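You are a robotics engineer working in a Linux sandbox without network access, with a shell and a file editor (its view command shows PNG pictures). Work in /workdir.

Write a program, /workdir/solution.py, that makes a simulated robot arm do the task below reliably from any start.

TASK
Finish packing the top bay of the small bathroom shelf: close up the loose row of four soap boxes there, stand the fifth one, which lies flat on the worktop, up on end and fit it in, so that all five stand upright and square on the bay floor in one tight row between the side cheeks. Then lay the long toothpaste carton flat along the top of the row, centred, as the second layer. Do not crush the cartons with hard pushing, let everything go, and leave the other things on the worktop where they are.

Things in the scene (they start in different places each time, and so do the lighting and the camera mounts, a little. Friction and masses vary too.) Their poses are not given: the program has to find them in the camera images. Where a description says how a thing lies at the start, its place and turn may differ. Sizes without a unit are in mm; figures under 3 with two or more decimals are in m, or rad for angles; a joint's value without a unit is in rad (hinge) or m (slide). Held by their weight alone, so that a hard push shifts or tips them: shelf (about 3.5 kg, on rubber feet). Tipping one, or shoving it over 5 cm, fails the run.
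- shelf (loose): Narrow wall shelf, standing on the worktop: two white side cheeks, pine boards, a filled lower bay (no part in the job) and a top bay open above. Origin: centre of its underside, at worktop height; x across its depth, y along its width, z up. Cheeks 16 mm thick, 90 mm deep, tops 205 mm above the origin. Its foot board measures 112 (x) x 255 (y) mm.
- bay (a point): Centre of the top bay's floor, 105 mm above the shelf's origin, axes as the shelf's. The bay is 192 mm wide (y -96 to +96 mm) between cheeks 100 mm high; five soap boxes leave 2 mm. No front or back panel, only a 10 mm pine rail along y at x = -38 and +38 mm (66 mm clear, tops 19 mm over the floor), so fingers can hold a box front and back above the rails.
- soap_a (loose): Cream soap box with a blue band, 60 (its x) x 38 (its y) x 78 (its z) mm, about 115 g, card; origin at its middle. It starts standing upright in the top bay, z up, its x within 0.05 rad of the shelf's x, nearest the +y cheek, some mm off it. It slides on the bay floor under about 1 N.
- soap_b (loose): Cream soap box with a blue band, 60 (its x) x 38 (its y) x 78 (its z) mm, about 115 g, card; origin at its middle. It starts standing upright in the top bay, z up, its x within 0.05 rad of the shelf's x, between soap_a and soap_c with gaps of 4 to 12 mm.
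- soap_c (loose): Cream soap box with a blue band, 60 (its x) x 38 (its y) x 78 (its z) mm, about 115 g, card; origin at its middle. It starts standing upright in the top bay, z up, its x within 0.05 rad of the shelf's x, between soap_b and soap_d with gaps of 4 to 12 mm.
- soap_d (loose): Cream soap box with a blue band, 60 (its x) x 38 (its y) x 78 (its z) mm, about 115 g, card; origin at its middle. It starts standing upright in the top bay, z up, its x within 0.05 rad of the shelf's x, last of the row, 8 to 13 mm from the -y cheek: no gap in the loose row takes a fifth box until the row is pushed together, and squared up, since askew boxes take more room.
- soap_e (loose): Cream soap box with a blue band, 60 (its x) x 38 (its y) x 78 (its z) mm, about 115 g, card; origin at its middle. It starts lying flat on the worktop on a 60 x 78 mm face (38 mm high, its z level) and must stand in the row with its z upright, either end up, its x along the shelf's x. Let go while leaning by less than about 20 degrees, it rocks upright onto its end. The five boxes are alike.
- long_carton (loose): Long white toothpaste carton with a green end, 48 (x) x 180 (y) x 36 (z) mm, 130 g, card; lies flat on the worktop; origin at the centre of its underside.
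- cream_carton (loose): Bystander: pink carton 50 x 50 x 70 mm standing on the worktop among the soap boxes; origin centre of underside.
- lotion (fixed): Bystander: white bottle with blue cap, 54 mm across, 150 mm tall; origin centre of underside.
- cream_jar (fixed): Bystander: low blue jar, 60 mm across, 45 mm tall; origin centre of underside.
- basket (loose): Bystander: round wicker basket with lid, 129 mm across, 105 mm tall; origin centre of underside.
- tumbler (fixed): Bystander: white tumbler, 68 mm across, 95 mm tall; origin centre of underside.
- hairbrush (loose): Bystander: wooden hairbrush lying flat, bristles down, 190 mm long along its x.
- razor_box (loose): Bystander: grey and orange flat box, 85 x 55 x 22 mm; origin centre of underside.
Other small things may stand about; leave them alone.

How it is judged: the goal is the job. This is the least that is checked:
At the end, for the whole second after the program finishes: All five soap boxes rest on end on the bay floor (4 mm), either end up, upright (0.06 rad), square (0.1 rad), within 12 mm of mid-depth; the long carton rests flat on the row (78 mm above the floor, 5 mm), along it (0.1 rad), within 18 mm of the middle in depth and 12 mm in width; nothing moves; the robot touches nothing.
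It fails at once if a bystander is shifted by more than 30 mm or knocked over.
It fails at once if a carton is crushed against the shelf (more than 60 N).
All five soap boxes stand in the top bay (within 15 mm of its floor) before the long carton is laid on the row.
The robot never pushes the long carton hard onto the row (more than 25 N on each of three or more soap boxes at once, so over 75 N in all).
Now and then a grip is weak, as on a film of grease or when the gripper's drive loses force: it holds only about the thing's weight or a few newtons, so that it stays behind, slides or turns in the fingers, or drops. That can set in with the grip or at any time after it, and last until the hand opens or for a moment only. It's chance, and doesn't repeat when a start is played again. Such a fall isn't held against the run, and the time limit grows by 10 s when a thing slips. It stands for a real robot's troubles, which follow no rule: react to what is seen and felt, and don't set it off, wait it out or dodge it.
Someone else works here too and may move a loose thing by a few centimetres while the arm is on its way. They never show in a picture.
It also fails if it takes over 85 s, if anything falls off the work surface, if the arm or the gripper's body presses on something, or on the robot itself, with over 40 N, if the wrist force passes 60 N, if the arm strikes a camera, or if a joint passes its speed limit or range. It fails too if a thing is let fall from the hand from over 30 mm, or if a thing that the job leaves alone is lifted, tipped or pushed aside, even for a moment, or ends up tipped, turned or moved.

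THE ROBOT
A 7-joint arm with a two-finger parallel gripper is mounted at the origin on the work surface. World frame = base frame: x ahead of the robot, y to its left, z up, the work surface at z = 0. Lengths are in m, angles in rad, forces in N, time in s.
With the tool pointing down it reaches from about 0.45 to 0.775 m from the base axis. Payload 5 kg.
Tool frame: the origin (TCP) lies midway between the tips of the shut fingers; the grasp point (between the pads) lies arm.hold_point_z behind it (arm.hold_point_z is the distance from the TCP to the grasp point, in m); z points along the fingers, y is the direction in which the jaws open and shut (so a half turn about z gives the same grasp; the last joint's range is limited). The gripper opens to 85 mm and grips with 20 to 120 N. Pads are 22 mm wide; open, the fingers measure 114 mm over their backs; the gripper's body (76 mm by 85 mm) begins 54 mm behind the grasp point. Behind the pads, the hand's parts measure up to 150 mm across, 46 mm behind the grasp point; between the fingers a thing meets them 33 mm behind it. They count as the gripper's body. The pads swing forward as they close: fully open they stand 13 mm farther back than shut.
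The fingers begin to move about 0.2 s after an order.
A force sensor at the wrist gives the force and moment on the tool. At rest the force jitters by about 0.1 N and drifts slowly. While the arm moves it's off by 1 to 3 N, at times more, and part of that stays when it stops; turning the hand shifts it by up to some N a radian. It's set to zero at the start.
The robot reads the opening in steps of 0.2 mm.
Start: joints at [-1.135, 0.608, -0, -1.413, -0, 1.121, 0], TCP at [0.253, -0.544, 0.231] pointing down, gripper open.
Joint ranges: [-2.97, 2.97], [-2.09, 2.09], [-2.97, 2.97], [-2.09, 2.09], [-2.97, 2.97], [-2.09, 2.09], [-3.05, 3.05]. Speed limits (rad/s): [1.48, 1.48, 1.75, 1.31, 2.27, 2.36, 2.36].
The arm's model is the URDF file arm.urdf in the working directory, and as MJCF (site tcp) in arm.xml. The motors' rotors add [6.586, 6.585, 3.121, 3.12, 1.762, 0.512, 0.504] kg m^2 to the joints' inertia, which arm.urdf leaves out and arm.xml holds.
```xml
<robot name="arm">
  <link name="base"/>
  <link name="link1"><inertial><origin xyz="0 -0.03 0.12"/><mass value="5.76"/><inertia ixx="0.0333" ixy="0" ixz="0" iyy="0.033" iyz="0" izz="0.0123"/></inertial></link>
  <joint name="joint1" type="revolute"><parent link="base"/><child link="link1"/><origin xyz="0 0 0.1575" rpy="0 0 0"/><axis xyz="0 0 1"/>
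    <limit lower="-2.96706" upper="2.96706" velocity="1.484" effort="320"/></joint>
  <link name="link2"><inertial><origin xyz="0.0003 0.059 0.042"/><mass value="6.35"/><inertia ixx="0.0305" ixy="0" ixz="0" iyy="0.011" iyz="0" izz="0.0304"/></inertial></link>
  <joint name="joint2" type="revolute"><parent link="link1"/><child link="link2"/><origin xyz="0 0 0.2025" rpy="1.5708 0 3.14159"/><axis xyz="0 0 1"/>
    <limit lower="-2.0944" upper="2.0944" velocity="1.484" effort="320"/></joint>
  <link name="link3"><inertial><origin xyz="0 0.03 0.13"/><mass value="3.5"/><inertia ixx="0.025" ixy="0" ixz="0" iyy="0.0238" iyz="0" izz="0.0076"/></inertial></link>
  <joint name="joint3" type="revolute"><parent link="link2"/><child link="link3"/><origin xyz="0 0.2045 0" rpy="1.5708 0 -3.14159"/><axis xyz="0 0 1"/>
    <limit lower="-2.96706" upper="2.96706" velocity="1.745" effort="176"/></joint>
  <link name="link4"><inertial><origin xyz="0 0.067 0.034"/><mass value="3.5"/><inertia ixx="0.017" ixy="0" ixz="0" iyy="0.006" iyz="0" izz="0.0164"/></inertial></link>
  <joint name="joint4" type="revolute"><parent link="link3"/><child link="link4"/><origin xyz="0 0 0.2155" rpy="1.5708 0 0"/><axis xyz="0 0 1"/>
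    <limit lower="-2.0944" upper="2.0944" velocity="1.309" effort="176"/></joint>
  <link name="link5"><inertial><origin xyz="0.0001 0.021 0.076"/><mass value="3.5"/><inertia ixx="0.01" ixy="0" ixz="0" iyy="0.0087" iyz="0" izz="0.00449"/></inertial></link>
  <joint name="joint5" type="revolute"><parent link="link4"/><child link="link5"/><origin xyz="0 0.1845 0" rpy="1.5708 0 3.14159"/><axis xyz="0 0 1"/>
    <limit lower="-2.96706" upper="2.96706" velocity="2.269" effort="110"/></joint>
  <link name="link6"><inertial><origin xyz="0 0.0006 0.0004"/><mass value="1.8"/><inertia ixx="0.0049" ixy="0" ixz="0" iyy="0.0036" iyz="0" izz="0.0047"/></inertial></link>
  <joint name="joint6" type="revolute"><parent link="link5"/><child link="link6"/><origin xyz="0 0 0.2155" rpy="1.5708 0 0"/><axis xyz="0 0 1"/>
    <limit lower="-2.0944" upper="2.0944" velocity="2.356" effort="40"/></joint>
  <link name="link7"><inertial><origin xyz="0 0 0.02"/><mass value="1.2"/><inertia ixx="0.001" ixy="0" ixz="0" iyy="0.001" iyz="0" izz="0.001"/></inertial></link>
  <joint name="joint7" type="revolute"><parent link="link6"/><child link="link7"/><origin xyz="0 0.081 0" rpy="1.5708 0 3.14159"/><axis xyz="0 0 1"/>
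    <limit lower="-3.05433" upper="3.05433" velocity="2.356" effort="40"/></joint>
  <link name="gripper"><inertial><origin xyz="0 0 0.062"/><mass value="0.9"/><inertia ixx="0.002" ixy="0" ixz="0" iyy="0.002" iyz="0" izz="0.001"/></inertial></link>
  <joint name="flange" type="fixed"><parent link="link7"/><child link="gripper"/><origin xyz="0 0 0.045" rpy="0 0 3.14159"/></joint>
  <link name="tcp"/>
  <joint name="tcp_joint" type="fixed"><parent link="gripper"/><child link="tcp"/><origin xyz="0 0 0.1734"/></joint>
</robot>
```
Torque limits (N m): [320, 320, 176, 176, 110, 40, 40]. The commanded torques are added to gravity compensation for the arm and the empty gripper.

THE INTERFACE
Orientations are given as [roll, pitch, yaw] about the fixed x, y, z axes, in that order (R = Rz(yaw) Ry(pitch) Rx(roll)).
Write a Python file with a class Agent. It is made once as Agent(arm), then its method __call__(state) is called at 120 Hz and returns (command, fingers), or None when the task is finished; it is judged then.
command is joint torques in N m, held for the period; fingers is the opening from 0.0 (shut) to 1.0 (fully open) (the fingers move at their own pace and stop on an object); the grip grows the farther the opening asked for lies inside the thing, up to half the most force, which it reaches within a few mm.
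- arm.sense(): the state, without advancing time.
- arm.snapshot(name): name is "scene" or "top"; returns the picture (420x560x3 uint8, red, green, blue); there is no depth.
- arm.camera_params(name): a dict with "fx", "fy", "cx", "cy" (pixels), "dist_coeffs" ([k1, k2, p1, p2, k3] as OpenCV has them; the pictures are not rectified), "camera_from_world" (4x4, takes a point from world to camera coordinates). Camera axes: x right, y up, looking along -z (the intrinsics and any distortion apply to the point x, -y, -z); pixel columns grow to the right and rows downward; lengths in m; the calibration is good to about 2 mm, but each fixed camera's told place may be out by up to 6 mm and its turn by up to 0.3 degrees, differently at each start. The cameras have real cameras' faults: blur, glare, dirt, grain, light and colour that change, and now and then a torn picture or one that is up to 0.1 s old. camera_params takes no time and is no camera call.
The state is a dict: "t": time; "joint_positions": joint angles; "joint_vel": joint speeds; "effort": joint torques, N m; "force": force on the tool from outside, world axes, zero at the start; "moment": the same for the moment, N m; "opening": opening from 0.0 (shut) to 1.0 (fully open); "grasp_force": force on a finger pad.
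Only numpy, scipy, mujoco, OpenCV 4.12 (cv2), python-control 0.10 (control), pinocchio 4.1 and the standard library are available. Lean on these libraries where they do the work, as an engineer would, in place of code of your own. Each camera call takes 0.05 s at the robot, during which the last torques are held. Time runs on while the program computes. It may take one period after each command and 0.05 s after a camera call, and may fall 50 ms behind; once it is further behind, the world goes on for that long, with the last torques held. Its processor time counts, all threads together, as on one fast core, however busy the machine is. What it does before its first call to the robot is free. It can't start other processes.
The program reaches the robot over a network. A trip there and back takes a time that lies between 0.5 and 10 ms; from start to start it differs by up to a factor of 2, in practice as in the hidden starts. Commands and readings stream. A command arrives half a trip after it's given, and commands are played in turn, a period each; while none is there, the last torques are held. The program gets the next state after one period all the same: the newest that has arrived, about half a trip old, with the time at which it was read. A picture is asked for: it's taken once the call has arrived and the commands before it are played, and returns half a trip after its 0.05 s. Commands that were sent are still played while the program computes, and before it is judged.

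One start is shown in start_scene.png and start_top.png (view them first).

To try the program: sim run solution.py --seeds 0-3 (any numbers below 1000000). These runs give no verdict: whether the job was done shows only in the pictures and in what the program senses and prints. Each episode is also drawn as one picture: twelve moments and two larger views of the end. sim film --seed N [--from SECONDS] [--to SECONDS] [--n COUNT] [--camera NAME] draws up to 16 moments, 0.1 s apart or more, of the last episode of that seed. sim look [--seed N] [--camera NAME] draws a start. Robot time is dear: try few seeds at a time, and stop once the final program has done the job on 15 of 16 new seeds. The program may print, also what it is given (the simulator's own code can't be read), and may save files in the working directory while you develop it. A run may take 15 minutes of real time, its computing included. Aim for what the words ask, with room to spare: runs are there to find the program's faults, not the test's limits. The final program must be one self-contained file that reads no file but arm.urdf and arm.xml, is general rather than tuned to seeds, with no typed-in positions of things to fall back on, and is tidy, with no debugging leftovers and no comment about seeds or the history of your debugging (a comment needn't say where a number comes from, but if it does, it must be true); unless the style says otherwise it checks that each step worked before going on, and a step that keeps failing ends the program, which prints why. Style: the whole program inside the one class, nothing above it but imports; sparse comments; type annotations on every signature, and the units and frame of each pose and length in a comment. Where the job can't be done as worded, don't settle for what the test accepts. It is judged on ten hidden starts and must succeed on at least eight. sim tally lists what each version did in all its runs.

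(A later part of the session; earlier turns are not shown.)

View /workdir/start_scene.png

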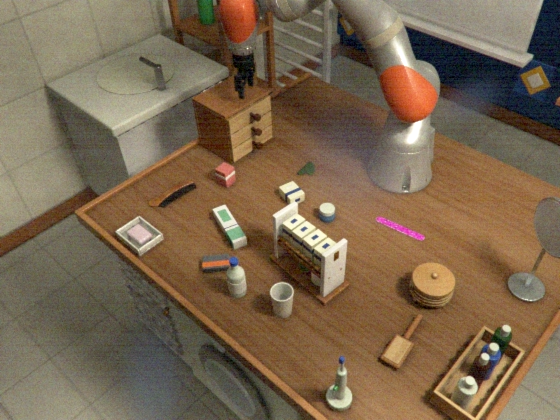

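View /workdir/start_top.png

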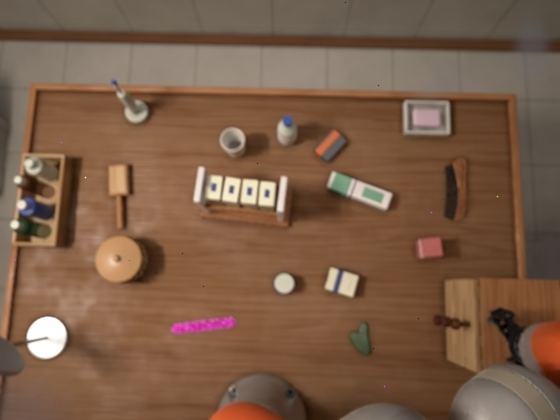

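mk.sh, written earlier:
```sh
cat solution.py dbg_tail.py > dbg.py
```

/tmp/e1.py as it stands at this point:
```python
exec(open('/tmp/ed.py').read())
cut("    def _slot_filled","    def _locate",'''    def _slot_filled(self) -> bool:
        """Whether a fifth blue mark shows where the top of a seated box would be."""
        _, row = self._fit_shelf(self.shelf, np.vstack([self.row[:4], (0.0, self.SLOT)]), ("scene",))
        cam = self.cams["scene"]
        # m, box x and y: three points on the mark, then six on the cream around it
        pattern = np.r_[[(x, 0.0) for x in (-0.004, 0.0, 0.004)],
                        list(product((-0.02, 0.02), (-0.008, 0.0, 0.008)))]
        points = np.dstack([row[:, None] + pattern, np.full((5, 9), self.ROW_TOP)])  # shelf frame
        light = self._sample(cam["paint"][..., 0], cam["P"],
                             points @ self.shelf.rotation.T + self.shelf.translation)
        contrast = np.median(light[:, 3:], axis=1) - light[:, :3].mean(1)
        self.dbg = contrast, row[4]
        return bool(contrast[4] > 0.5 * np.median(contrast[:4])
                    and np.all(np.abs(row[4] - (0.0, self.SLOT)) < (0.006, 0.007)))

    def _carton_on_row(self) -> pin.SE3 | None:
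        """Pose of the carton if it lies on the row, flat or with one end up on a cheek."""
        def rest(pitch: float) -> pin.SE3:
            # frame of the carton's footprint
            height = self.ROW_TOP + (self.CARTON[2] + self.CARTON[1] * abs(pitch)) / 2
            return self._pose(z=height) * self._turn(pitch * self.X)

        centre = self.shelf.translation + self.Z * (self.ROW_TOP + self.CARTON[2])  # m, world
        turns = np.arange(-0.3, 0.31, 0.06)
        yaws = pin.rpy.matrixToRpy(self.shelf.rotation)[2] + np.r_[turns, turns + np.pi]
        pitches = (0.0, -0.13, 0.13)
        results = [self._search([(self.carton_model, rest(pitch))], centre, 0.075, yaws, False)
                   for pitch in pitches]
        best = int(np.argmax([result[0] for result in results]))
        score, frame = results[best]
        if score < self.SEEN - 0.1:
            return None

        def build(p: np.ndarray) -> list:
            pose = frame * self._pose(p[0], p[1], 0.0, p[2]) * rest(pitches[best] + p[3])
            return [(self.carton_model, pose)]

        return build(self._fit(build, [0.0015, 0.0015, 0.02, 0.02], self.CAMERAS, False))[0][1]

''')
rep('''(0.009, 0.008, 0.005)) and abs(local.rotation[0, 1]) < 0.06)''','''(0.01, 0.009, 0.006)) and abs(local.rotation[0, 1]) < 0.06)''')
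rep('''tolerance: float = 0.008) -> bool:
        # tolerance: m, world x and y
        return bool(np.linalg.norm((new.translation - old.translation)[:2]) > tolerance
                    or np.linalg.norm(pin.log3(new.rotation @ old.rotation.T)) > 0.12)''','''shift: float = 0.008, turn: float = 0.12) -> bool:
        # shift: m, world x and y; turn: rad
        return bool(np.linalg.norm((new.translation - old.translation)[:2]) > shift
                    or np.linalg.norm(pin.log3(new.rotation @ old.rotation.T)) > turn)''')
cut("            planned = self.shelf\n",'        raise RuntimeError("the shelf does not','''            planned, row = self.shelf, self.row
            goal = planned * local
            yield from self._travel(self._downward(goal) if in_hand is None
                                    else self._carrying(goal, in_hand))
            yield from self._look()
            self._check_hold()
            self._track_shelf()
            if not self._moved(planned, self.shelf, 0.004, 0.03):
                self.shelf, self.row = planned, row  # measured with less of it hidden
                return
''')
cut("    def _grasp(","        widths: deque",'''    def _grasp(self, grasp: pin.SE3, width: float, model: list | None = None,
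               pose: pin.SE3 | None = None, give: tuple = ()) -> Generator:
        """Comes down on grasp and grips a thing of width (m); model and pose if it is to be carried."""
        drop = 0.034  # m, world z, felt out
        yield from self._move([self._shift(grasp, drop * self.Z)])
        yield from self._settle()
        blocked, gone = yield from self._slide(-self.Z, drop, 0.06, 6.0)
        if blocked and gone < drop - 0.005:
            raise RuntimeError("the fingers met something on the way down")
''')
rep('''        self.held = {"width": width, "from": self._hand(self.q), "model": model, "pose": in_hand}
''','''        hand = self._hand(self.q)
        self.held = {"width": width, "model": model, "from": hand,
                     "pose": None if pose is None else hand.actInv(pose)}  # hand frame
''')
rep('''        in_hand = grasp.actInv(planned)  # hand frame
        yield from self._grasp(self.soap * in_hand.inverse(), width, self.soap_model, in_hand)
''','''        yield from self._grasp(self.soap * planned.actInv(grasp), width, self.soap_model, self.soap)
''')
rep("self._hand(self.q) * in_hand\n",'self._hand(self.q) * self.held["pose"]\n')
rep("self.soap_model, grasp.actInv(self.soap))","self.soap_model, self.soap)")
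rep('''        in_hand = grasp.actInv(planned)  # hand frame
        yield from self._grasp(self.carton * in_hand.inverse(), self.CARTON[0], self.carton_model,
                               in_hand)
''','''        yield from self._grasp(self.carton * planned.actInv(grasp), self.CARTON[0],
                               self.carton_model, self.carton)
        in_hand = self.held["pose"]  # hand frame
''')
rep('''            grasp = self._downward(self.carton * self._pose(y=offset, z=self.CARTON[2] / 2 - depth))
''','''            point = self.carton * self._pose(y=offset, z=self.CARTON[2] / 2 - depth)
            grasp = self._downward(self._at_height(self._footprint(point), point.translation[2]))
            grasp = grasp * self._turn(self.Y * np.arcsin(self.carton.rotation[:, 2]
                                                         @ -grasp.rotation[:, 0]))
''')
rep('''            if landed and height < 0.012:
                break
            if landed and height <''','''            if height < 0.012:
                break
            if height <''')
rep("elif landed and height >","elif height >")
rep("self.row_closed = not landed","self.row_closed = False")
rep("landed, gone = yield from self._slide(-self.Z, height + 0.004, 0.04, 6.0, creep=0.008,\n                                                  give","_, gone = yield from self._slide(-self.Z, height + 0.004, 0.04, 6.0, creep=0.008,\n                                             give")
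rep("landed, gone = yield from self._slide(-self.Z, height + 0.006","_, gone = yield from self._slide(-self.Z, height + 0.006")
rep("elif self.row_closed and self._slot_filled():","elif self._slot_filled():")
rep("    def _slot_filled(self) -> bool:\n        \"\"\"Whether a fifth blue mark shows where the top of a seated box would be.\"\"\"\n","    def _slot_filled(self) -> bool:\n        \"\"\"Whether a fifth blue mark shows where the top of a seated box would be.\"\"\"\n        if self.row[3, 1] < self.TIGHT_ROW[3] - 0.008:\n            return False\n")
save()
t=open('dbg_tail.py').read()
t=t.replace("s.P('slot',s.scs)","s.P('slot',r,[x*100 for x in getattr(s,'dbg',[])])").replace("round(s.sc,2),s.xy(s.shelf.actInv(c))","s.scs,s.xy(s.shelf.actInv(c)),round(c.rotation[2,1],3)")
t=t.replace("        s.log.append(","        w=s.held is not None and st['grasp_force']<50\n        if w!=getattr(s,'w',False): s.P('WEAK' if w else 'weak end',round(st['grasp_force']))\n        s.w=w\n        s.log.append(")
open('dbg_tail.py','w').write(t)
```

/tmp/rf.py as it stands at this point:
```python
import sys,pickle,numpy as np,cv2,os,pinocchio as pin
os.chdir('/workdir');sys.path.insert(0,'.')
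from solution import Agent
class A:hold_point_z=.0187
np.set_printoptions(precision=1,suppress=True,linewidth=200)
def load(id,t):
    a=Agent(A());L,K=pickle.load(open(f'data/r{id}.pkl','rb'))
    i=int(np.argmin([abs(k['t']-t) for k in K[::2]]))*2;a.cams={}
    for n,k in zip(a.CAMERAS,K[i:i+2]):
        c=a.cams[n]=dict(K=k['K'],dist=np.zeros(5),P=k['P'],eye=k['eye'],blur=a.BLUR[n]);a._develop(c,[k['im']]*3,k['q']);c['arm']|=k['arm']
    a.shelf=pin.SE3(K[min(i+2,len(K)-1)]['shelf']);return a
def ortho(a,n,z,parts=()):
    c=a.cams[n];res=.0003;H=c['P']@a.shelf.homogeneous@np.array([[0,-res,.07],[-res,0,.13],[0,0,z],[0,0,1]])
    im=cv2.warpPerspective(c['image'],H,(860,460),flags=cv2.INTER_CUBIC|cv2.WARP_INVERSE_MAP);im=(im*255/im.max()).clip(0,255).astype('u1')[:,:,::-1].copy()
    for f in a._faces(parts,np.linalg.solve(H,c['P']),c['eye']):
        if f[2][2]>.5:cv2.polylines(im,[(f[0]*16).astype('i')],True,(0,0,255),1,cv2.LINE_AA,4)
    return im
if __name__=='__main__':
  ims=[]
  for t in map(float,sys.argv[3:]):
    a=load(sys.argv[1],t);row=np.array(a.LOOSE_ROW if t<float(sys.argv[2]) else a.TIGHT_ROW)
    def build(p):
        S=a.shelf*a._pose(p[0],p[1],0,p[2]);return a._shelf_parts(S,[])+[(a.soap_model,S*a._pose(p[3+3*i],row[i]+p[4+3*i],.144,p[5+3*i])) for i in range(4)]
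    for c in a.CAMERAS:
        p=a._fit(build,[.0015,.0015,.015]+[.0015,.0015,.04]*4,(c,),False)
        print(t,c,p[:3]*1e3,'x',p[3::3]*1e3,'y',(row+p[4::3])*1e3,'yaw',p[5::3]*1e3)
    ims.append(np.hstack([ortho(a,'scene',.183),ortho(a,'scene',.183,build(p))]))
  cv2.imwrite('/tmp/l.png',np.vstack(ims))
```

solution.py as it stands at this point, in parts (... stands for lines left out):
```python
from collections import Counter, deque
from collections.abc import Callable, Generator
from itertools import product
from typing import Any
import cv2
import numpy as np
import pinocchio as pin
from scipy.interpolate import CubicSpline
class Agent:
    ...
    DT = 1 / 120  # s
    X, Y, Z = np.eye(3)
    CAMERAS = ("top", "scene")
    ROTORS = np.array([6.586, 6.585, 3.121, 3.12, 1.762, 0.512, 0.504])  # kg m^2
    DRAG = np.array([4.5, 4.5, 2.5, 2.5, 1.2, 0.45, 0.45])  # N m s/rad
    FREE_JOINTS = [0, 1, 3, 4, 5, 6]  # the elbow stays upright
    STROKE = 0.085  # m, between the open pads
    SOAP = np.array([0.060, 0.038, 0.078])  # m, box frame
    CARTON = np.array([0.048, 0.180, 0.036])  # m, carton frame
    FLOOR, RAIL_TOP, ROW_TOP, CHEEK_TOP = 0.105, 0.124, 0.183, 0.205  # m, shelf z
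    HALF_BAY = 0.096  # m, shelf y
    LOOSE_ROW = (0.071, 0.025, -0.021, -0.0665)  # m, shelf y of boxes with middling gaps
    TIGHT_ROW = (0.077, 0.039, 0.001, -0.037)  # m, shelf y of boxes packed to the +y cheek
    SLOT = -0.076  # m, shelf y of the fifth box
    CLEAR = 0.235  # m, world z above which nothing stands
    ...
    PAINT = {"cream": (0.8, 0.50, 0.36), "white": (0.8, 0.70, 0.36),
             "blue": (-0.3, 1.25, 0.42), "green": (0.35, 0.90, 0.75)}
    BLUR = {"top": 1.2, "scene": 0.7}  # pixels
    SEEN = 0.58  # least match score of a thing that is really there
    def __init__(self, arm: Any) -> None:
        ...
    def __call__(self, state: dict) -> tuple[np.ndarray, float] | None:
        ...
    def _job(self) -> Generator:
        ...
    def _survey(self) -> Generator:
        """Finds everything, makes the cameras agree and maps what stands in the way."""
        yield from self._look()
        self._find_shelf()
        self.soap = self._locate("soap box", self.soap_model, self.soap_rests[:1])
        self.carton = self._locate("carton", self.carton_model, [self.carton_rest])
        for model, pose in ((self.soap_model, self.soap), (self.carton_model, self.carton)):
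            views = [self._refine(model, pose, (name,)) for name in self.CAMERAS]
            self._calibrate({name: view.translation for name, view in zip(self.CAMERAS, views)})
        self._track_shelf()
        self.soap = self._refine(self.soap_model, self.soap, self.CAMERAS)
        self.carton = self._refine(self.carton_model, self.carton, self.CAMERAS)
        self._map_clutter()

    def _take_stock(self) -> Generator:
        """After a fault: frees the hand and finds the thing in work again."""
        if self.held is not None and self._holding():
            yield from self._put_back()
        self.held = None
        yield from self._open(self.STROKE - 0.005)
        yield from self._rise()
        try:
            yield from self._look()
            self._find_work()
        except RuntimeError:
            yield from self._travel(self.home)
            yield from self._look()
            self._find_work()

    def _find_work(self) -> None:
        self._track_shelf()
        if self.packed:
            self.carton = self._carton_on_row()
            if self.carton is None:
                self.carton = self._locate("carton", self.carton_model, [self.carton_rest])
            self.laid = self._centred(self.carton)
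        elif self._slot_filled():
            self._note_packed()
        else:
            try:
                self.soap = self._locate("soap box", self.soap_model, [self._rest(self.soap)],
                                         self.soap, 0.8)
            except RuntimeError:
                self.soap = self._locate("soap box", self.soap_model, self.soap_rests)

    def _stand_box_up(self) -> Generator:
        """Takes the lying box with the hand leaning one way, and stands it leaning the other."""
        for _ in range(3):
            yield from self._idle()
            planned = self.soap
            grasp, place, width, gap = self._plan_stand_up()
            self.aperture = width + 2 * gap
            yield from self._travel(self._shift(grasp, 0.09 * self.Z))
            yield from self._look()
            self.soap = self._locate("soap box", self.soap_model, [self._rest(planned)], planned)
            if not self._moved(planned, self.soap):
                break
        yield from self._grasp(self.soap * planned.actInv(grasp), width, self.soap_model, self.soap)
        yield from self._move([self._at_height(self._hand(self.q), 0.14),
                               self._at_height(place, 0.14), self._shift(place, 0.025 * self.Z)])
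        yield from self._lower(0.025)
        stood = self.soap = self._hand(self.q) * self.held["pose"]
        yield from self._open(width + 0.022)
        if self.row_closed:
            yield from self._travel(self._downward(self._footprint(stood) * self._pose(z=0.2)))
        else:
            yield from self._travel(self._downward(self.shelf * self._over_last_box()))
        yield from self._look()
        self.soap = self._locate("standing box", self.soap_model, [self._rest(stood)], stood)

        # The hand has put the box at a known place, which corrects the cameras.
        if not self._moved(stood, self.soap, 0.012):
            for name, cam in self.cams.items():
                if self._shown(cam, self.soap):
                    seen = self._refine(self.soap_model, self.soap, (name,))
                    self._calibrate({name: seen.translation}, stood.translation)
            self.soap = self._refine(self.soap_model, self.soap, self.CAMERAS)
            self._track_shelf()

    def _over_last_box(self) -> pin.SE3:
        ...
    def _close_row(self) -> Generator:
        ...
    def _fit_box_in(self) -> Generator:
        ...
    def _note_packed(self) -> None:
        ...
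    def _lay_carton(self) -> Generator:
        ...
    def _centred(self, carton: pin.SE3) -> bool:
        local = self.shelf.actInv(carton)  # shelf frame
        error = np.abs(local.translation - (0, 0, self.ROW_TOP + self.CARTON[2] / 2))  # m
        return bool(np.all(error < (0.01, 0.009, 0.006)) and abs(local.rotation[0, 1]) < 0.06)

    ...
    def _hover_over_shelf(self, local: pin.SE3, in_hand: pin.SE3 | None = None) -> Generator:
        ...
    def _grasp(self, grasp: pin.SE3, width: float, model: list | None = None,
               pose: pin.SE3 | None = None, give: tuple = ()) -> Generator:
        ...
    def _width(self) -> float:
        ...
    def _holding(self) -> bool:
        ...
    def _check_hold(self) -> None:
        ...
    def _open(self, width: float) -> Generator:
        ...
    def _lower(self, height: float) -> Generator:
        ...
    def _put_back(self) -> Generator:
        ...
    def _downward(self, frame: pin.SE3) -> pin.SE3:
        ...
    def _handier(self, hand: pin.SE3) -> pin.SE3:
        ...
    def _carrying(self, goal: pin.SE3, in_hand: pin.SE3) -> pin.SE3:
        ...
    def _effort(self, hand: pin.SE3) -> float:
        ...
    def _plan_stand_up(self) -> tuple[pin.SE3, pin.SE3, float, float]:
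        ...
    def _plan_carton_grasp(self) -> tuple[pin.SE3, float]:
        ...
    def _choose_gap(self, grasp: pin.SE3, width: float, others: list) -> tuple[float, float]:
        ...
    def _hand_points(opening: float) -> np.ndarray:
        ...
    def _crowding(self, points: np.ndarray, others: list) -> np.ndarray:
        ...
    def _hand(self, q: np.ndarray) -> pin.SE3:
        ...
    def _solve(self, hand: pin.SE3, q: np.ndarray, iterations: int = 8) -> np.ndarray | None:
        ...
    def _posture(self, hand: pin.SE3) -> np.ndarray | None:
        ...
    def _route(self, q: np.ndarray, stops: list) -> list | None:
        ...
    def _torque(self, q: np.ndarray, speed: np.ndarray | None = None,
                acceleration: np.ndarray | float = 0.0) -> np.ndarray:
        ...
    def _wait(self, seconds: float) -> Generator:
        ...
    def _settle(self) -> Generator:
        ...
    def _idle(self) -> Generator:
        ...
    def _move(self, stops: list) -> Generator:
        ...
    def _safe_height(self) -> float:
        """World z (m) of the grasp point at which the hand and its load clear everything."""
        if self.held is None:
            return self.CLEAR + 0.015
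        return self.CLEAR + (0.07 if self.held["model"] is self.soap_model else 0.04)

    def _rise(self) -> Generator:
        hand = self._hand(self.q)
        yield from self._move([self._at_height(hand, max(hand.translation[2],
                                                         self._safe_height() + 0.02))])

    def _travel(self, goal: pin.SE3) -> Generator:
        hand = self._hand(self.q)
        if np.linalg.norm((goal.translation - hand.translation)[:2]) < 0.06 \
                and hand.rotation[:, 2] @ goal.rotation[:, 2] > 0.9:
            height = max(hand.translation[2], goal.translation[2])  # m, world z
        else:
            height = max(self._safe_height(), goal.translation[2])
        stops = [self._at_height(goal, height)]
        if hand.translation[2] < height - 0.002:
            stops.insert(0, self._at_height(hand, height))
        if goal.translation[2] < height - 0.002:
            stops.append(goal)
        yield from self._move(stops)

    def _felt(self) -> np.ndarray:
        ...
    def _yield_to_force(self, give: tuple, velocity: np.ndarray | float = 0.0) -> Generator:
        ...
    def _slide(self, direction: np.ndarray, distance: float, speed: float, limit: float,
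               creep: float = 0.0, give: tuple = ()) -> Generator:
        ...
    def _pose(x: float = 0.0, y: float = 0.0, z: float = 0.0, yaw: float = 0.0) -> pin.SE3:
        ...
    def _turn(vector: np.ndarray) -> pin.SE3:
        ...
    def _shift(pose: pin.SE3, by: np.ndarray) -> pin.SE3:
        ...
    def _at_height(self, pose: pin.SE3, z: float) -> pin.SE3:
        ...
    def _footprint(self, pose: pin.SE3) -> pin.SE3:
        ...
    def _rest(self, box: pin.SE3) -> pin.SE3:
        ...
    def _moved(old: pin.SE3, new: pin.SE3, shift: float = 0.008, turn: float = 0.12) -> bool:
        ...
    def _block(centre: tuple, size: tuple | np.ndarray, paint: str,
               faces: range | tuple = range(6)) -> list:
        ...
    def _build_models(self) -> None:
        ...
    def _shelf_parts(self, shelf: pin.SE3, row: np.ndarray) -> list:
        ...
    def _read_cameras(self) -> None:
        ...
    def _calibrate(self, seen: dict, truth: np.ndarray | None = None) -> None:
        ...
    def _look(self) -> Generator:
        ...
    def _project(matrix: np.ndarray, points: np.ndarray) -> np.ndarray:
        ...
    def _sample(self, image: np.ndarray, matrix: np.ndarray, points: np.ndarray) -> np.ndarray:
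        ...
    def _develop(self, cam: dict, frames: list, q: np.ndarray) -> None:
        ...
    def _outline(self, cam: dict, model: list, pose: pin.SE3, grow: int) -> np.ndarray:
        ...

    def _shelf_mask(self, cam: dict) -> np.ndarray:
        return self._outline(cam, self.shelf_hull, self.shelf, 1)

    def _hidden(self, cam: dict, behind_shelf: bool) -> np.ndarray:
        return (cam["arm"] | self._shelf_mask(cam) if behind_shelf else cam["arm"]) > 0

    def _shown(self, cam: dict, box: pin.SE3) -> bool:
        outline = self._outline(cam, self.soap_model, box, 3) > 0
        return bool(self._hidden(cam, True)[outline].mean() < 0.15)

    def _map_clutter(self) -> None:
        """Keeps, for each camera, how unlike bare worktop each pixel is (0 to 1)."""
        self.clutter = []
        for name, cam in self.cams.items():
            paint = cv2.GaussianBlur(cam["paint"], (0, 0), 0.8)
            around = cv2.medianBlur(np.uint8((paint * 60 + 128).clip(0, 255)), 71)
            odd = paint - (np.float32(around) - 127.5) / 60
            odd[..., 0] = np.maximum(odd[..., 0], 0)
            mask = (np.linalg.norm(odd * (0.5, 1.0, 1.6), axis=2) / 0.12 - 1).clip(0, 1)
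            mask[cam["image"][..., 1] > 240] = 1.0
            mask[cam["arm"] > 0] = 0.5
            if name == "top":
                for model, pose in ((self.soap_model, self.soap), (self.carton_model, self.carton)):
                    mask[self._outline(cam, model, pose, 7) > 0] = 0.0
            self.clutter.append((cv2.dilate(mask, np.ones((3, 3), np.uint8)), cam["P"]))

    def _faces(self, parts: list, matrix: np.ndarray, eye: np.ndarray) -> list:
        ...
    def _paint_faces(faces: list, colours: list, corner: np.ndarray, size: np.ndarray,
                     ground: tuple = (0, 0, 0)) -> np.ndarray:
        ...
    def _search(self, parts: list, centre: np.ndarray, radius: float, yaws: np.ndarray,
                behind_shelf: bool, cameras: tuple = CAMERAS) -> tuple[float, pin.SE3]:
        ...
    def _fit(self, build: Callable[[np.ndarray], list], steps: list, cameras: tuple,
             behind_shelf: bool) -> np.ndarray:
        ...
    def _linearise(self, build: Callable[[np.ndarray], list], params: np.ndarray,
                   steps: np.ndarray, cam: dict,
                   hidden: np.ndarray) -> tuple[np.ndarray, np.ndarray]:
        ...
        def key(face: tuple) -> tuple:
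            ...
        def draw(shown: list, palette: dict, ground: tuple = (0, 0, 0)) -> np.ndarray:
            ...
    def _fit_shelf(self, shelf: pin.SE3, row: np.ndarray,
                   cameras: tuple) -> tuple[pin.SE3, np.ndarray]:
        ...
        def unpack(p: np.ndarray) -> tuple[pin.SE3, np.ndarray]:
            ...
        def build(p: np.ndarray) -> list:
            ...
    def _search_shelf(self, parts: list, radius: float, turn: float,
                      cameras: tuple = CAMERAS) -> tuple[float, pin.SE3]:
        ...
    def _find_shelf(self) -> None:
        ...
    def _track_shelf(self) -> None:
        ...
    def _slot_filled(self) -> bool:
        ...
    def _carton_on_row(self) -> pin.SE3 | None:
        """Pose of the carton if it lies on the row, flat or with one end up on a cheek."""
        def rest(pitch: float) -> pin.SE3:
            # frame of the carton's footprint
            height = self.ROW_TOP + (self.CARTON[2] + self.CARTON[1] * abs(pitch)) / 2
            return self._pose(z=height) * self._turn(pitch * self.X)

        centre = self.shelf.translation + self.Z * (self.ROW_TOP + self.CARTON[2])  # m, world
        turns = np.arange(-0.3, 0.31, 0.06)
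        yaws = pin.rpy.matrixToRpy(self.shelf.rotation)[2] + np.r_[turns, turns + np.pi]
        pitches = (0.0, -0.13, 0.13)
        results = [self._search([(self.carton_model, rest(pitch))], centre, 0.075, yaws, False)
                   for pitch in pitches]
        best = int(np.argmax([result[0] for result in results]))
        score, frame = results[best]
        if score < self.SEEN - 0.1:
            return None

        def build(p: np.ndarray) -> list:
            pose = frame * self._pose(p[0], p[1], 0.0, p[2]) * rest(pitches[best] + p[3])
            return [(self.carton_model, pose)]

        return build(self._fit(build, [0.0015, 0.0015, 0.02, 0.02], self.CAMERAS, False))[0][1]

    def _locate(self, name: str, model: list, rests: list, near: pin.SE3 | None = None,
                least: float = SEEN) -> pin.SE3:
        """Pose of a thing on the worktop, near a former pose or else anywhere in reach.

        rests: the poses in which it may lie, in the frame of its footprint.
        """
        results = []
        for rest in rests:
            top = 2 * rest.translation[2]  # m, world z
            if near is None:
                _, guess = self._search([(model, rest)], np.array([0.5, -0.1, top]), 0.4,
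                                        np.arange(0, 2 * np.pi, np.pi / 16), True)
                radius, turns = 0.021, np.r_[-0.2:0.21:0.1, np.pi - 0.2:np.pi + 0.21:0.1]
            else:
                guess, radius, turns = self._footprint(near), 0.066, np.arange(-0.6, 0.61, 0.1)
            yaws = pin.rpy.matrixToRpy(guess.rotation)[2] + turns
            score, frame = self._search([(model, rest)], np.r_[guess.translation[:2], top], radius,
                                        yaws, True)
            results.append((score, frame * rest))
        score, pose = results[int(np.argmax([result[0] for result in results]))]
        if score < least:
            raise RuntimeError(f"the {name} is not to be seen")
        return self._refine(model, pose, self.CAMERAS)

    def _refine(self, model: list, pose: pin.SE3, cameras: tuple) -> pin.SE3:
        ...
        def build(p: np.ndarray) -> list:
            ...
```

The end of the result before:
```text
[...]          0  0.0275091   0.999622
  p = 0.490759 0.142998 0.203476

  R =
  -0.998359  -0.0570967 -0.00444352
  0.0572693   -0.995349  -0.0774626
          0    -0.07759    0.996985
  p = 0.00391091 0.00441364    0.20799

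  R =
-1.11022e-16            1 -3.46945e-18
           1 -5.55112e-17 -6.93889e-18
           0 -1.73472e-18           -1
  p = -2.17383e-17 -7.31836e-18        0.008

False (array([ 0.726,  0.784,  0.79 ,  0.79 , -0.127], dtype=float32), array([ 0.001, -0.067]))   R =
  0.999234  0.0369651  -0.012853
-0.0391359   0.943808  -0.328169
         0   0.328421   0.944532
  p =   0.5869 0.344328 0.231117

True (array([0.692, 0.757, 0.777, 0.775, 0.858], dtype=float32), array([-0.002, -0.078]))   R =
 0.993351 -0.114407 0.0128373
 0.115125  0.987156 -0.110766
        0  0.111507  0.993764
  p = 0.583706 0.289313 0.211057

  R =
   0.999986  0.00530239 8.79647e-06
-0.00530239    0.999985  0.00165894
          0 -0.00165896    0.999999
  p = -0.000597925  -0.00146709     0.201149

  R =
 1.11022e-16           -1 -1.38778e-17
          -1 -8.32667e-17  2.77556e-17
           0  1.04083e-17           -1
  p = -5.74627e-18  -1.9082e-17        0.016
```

```bash
cd /workdir; cat > /tmp/e2.py <<'E'
exec(open('/tmp/ed.py').read())
cut("        pitches = (0.0, -0.13","    def _locate",'''        _, frame = self._search([(self.carton_model, rest(0.0))], centre, 0.075, yaws, False)

        def build(p: np.ndarray) -> list:
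            return [(self.carton_model, frame * self._pose(p[0], p[1], 0.0, p[2]) * rest(p[3:].sum()))]

        steps = [0.0015, 0.0015, 0.02]
        if self._shown(self.cams["top"], self.carton_model, frame * rest(0.0)):
            steps.append(0.02)  # pitch shows only between two views
        pose = build(self._fit(build, steps, self.CAMERAS, False))[0][1]

        # m, carton y: four points on its green print, then two on the white between
        points = np.array([pose.act(np.array([0.0, y, self.CARTON[2] / 2]))
                           for y in (0.063, 0.045, -0.025, -0.055, 0.003, -0.078)])
        cam = self.cams["scene"]
        green = self._sample(cam["paint"][..., 2], cam["P"], points)
        self.dbg = [green]
        return pose if np.median(green[:4]) > green[4:].mean() + 0.1 else None

''')
rep("(0.01, 0.009, 0.006))","(0.006, 0.008, 0.006))")
cut("    def _shown","    def _map_clutter",'''    def _shown(self, cam: dict, model: list, pose: pin.SE3) -> bool:
        outline = self._outline(cam, model, pose, 3) > 0
        return bool(self._hidden(cam, pose.translation[2] < self.FLOOR)[outline].mean() < 0.15)

''')
rep("self._shown(cam, self.soap)","self._shown(cam, self.soap_model, self.soap)")
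cut("        try:\n            yield from self._look()\n            self._find_work()","        elif self._slot_filled():",'''        find = self._find_carton if self.packed else self._find_box
        try:
            yield from self._look()
            find()
        except RuntimeError:
            yield from self._travel(self.home)
            yield from self._look()
            find()

    def _find_carton(self) -> None:
        carton = self._carton_on_row()
        if carton is None:
            self._track_shelf()
            self.carton = self._locate("carton", self.carton_model, [self.carton_rest])
        elif self._shown(self.cams["top"], self.carton_model, carton):
            self.carton, self.laid = carton, self._centred(carton)
        else:
            raise RuntimeError("the arm hides the carton")

    def _find_box(self) -> None:
        self._track_shelf()
''')
rep("        elif self._slot_filled():","        if self._slot_filled():")
rep("            return self.CLEAR + 0.015","            return self.CLEAR + 0.03")
rep("self._safe_height() + 0.02))","self._safe_height() + 0.01))")
cut("        if np.linalg.norm((goal.translation - hand.translation)[:2]) < 0.06","        stops = [self._at_height(goal",'''        height = max(hand.translation[2], goal.translation[2])  # m, world z
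        if self._moved(hand, goal, 0.06, 0.5):
            height = max(height, self._safe_height())
''')
save()
E
python /tmp/e2.py; python - <<'E'
import sys;sys.argv=['']
exec(open('/tmp/rf.py').read().split("if __name__")[0])
np.set_printoptions(precision=3)
for id,ts in (('75256813',(19.8,32.4,36.3,45.5)),('75255252',(21.2,36.5,39.2,47.5))):
    for t in ts:
        a=load(id,t);c=a._carton_on_row();print(None if c is None else a.shelf.actInv(c).translation,a.dbg)
E
sh mk.sh; sim run dbg.py --seeds 2-7 > /tmp/out.txt; grep -v -E "calib|\] shelf|drawn" /tmp/out.txt
```

```text
None [array([0.343, 0.274, 0.26 , 0.243, 0.265, 0.249], dtype=float32)]
None [array([0.302, 0.274, 0.282, 0.27 , 0.27 , 0.285], dtype=float32)]
None [array([0.262, 0.273, 0.266, 0.241, 0.264, 0.254], dtype=float32)]
[-0.001 -0.002  0.201] [array([0.599, 0.578, 0.567, 0.566, 0.288, 0.296], dtype=float32)]
None [array([0.205, 0.228, 0.214, 0.217, 0.227, 0.211], dtype=float32)]
None [array([0.205, 0.218, 0.244, 0.378, 0.217, 0.225], dtype=float32)]
None [array([ 0.223,  0.004, -0.015, -0.011,  0.001,  0.004], dtype=float32)]
[-0.001 -0.001  0.201] [array([0.546, 0.553, 0.558, 0.565, 0.239, 0.244], dtype=float32)]
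seed 2: ran (55.17 s, 2.97 s of it while the program computed)
  peaks (forces smoothed over 0.04 s; joint_speed as a share of its limit): {'wrist_N': 11.93, 'joint_speed': 0.68}; upsets: ['soap_e was moved 19 mm at 5.0 s']
  printed:
    id 90838041
    [0.2] loc soap box 0.92 [ 444.7 -207.8   19.  3026.4] 
    [0.2] loc carton 0.93 [ 548.4 -426.8   18.   128.3] 
    [5.6] loc soap box 0.8 [ 460.4 -217.2   19.  3031.4] [16.7 -8.7  0.   3.6]
    [6.7] loc soap box 0.76 [ 460.4 -217.3   19.  3028.6] [-0.  -0.1  0.  -2.8]
    [8.7] grip 58.7 64 [ 0.2  0.  -1.5]
    [13.7] slide [-0. -0. -1.] 37.0 True 21.5 F [-1.4 -1.8  8.7] at [  79.5 -445.7   62.5]
    [17.8] loc standing box 0.86 [ 520.2 -214.3   39.  3023.3] [-0.2  2.5 -3.5 -8.1]
    [20.7] grip 58.7 65 [-0.2  0.1  2.8]
    [22.1] slide [0.2 1.  0. ] 37.0 True 28.6 F [-0.6 -9.6  2. ] at [ -0.1 -39.4 171.4]
    [22.4] slide [-0. -0. -1.] 1.0 True 0.7 F [-1.5 -3.2 11.3] at [ -0.1 -39.7 170.7]
    [26.1] loc standing box 0.9 [ 520.  -216.7   39.  3028. ] [-0.4 -0.1  0.   2.6]
    [28.0] grip 58.5 65 [-0.   0.4  0.2]
    [32.6] slide [-0.2 -1.  -0. ] 13.0 True 7.9 F [-0.3  2.1  0.6] at [ -0.  -77.9 262. ]
    [35.2] slide [-0. -0. -1.] 91.0 True 86.2 F [-2.3 -1.8 13.8] at [ -0.  -77.1 175.8]
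    [36.2] slot True [array([75.3, 69.6, 71.9, 71.2, 70. ], dtype=float32), array([-0.1, -7.8])]
    [42.1] loc carton 0.77 [ 547.1 -431.    18.   133.1] [ 0.  -3.4  0.   4.2]
    [44.0] grip 46.7 62 [-0.1 -0.1 -1.1]
    [52.3] slide [-0. -0. -1.] 40.0 True 33.7 F [-1.9 -1.3 12.3] at [ -0.  -20.  209.6]
    [53.4] carton on row [0.77, 0.64, 0.79] [ -0.1  -0.6 201.   -7.3] 0.0
    53.9 s: five boxes in the row and the carton on top.
seed 3: ran (38.0 s, 5.42 s of it while the program computed)
  peaks (forces smoothed over 0.04 s; joint_speed as a share of its limit): {'wrist_N': 9.26, 'joint_speed': 0.66}; upsets: ['soap_e was moved 25 mm at 4.2 s']
  printed:
    id 90836625
    [0.2] loc soap box 0.9 [ 510.1 -361.9   19.  2186.1] 
    [0.2] loc carton 0.93 [ 337.4 -294.    18.   159.9] 
    [6.5] loc soap box 0.89 [ 497.1 -339.3   19.  2184.3] [-13.   21.7   0.    2.2]
    [7.7] loc soap box 0.75 [ 497.3 -339.5   19.  2184.6] [ 0.2 -0.3  0.   0.3]
    [9.8] grip 58.7 64 [-0.1  0.1 -0.9]
    [15.2] slide [-0. -0. -1.] 37.0 True 24.8 F [-3.5 -0.6  9.8] at [-217.2 -436.2   59.2]
    [20.1] loc standing box 0.78 [ 437.9 -262.1   39.  2182.7] [ 0.6 -3.  -0.2 -1.6]
    [22.9] grip 58.7 65 [-0.4 -0.5  5.1]
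    [23.6] WEAK 50
    [24.9] weak end 50
    [24.9] slide [-0.1  1.   0. ] 36.9 False 36.9 F [-1.  -6.5  0.2] at [ -0.  -31.  171.1]
    [24.9] WEAK 50
    [25.2] slide [-0. -0. -1.] 1.0 True 0.7 F [-1.3 -2.9  4.9] at [ -0.  -31.3 170.4]
    [25.2] weak end 48
    26.2 s, close row: the row is not tight yet
    [27.1] slot False [array([73.8, 73.7, 73.9, 78.3, 32.8], dtype=float32), array([ 0.5, -6.5])]
    [27.1] locate fail soap box [0.8, 0.8, 0.78]
    [27.1] loc soap box 0.81 [ 777.8  189.6   39.  -346.1] 
    [31.9] grip 58.7 65 [-0.3 -0.   5.2]
    [32.2] slide [-0.  1.  0.] 8.3 True 0.6 F [  0.  -10.1   0.9] at [ -0.  -38.7 171.3]
    [32.5] slide [-0. -0. -1.] 1.0 True 0.8 F [-2.2 -2.4  9.5] at [ -0.  -39.  170.5]
    33.6 s, fit box in: the path is out of reach
    [34.4] slot False [array([72.8, 71.4, 74.8, 80. , 18.4], dtype=float32), array([ 0.5, -6.6])]
    [34.4] loc soap box 0.81 [ 777.3  188.8   39.  -355.5] [-0.6 -0.8  0.  -9.4]
    34.4 s, fit box in: the path is out of reach
    [35.2] slot False [array([73.4, 71.7, 73.7, 79.1,  1.6], dtype=float32), array([ 0.6, -6.6])]
    [35.2] loc soap box 0.81 [ 777.7  189.1   39.  -308. ] [ 0.5  0.3  0.  47.5]
    35.2 s, fit box in: the path is out of reach
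    [36.2] slot False [array([73.5, 72. , 74.1, 79.4, 11.8], dtype=float32), array([ 0.5, -6.6])]
    [36.2] loc soap box 0.81 [ 779.4  191.8   39.  -445.8] [   1.7    2.7    0.  -137.8]
    36.2 s, fit box in: the path is out of reach
    Giving up: the step 'fit box in' keeps failing.
seed 4: ran (47.9 s, 3.16 s of it while the program computed)
  peaks (forces smoothed over 0.04 s; joint_speed as a share of its limit): {'wrist_N': 13.3, 'joint_speed': 0.66}
  printed:
    id 90829066
    [0.2] loc soap box 0.89 [ 602.6 -280.6   19.  2215.9] 
    [0.2] loc carton 0.89 [ 469.4 -255.2   18.   262.4] 
    [5.5] loc soap box 0.83 [ 604.9 -278.5   19.  2226.7] [ 0.2 -0.1  0.   0.2]
    [7.5] grip 58.7 65 [-0.8 -0.5  2.1]
    [12.0] slide [-0. -0. -1.] 37.0 True 21.6 F [1.9 0.8 6.9] at [ -27.6 -515.7   62.4]
    [14.4] loc standing box 0.85 [ 541.4 -415.7   39.  2625.3] [-3.1  3.  -3.4 -1.3]
    [17.5] grip 58.7 65 [-0.2 -0.2  5.4]
    [19.0] slide [0.2 1.  0. ] 33.9 True 27.8 F [-2.5 -9.6  1.4] at [ -0.  -37.  171.2]
    [19.3] slide [-0. -0. -1.] 1.0 True 0.7 F [-3.3 -3.5 11.6] at [ -0.  -37.3 170.5]
    [23.4] loc standing box 0.85 [ 544.5 -419.3   39.  2608.6] [  0.2  -0.8   0.  -18. ]
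    [25.3] grip 58.5 65 [-1.4  0.4  8.9]
    [30.3] slide [-0.2 -1.  -0. ] 13.0 True 7.6 F [0.2 2.  0.6] at [ -0.  -77.6 262. ]
    [32.8] slide [-0. -0. -1.] 91.0 True 86.1 F [-2.1 -0.7 11.6] at [ -0.  -76.8 175.9]
    [33.9] slot True [array([59.2, 68.3, 68.2, 67.9, 69.9], dtype=float32), array([-0.2, -7.5])]
    [37.2] loc carton 0.79 [ 475.1 -254.    18.   257.5] [ 3.3 -2.9  0.  -4.4]
    [39.2] grip 46.7 62 [ 0.1  0.1 -0.8]
    [45.0] slide [-0. -0. -1.] 40.0 True 33.6 F [-1.8 -0.1 10.5] at [ -0.   -0.  209.8]
    [46.1] carton on row [0.79, 0.57, 0.72] [ -1.2  -1.3 201.    4.6] 0.0
    46.6 s: five boxes in the row and the carton on top.
seed 5: ran (47.37 s, 2.96 s of it while the program computed)
  peaks (forces smoothed over 0.04 s; joint_speed as a share of its limit): {'wrist_N': 12.85, 'joint_speed': 0.68}
  printed:
    id 90836111
    [0.2] loc soap box 0.9 [ 603.2 -207.5   19.  2383. ] 
    [0.2] loc carton 0.91 [ 411.4 -370.5   18.   -27.8] 
    [5.4] loc soap box 0.87 [ 605.8 -204.8   19.  2387.8] [-0.  -0.   0.  -1.3]
    [7.5] grip 58.9 64 [ 0.1  0.4 -1.1]
    [12.4] slide [-0. -0. -1.] 37.0 True 25.7 F [0.7 2.  8.2] at [  60.1 -368.3   58.3]
    [15.3] loc standing box 0.89 [ 568.4 -144.1   39.  2397.6] [2.7 0.9 0.7 8.5]
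    [18.2] grip 58.7 65 [-0.5 -0.1  6.1]
    [19.6] slide [0.1 1.  0. ] 36.9 True 28.8 F [  0.3 -10.5   1.5] at [ -0.  -39.1 171.2]
    [19.9] slide [-0. -0. -1.] 1.0 True 0.6 F [-1.  -3.8 11.7] at [ -0.  -39.4 170.7]
    [23.3] loc standing box 0.96 [ 565.8 -145.1   39.  2403.3] [-0.1 -0.2  0.   5.3]
    [25.2] grip 58.5 65 [ 0.3 -0.2  0.6]
    [29.5] slide [-0.1 -1.  -0. ] 13.0 True 8.5 F [0.1 1.9 0.3] at [ -0.  -78.5 262. ]
    [32.1] slide [-0. -0. -1.] 91.0 True 86.1 F [-1.7 -1.9 13. ] at [ -0.  -77.9 175.9]
    [33.1] slot True [array([84.8, 88. , 76.5, 89.3, 81.3], dtype=float32), array([ 0. , -7.8])]
    [36.5] loc carton 0.69 [ 411.8 -370.9   18.   -16.6] [-2.4 -1.6  0.   9.3]
    [38.5] grip 46.7 62 [ 0.1 -0.1 -1.3]
    [44.5] slide [-0. -0. -1.] 40.0 True 33.6 F [-1.4 -1.2 11.5] at [ -0.   -0.  209.7]
    [45.6] carton on row [0.69, 0.67, 0.68] [ -0.5  -0.1 201.   -6.5] 0.0
    46.1 s: five boxes in the row and the carton on top.
seed 6: ran (45.85 s, 3.02 s of it while the program computed)
  peaks (forces smoothed over 0.04 s; joint_speed as a share of its limit): {'wrist_N': 13.54, 'joint_speed': 0.68}
  printed:
    id 96906880
    [0.2] loc soap box 0.92 [ 434.7 -249.7   19.  2516.8] 
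    [0.2] loc carton 0.92 [ 542.2 -313.5   18.    83.5] 
    [4.9] loc soap box 0.91 [ 432.8 -249.2   19.  2506.3] [-1.3  0.8  0.  -9.3]
    [6.9] grip 58.7 64 [-0.1 -0.2 -1.3]
    [11.9] slide [-0. -0. -1.] 37.0 True 23.3 F [1.  2.9 9.7] at [-155.8 -391.6   60.7]
    [14.1] loc standing box 0.87 [ 435.3 -251.9   39.  2514.4] [ 1.5 -1.7 -1.7 -1.2]
    [17.1] grip 58.7 65 [-0.3 -0.6  5.8]
    [18.7] slide [0.1 1.  0. ] 36.7 True 30.9 F [-0.5 -9.8  1. ] at [ -0.  -36.8 171.2]
    [19.0] slide [-0. -0. -1.] 1.0 True 0.7 F [-2.  -3.1 12.3] at [ -0.  -37.1 170.5]
    [23.1] loc standing box 0.92 [ 434.4 -250.1   39.  2505.8] [ 0.4  0.3  0.  -8.8]
    [25.0] grip 58.5 64 [ 0.  -0.  -1.2]
    [29.9] slide [-0.1 -1.  -0. ] 13.0 True 6.7 F [-0.2  2.3  0.5] at [ -0.  -76.7 262. ]
    [32.4] slide [-0. -0. -1.] 91.0 True 86.2 F [-1.9 -0.5 12.9] at [ -0.  -75.9 175.9]
    [33.5] slot True [array([73.4, 71.7, 68.5, 67.1, 69.9], dtype=float32), array([-0.2, -7.6])]
    [36.0] loc carton 0.73 [ 539.9 -311.8   18.    89.3] [-1.5  1.7  0.   5.4]
    [38.0] grip 46.7 62 [-0.3 -0.  -1. ]
    [43.0] slide [-0. -0. -1.] 40.0 True 33.6 F [-1.4 -0.4 11.4] at [ -0.   40.  209.7]
    [44.0] carton on row [0.73, 0.66, 0.62] [ -1.3   0.  201.   -8.5] 0.0
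    44.5 s: five boxes in the row and the carton on top.
seed 7: ran (49.92 s, 2.88 s of it while the program computed)
  peaks (forces smoothed over 0.04 s; joint_speed as a share of its limit): {'wrist_N': 13.35, 'joint_speed': 0.68}
  printed:
    id 96961284
    [0.2] loc soap box 0.89 [ 434.7 -336.8   19.  2031. ] 
    [0.2] loc carton 0.92 [ 665.7 -221.7   18.   688.2] 
    [5.2] loc soap box 0.88 [ 435.3 -336.1   19.  2029.4] [-0.5  0.2  0.  -1.1]
    [7.2] grip 58.7 64 [ 0.1  0.2 -0.9]
    [12.4] slide [-0. -0. -1.] 37.0 True 23.8 F [1.9 1.3 8.3] at [  23.4 -566.3   60.2]
    [15.0] loc standing box 0.87 [ 436.1 -334.5   39.  2438.2] [ 0.6  2.  -1.2  7.7]
    [17.9] grip 58.7 65 [-0.5 -0.1  2.2]
    [19.3] slide [0.1 1.  0. ] 34.8 True 27.9 F [-1.3 -9.9  2.3] at [ -0.1 -37.9 171.2]
    [19.6] slide [-0. -0. -1.] 1.0 True 0.6 F [-2.6 -3.8 11.9] at [ -0.1 -38.2 170.6]
    [24.0] loc standing box 0.91 [ 435.7 -336.3   39.  2432.2] [-0.1 -0.   0.  -7.9]
    [26.0] grip 58.5 65 [-0.4  0.1  1.7]
    [31.2] slide [-0.1 -1.  -0. ] 13.0 True 7.5 F [-0.   2.1  0.4] at [ -0.  -77.5 262. ]
    [33.7] slide [-0. -0. -1.] 91.0 True 86.2 F [-2.2 -1.1 15.8] at [ -0.  -76.7 175.8]
    [34.8] slot True [array([90.8, 92.7, 87.7, 86.1, 92.9], dtype=float32), array([-0. , -7.6])]
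    [38.8] loc carton 0.83 [ 668.  -222.6   18.   673.6] [  0.5  -1.8   0.  -15.5]
    [40.8] grip 46.7 62 [ 0.   0.2 -1.3]
    [47.1] slide [-0. -0. -1.] 40.0 True 33.6 F [-1.9 -0.4 13.5] at [ -0.   20.  209.7]
    [48.1] carton on row [0.83, 0.74, 0.68] [ -0.6  -2.3 201.    6.1] 0.0
    48.6 s: five boxes in the row and the carton on top.
6 run
```

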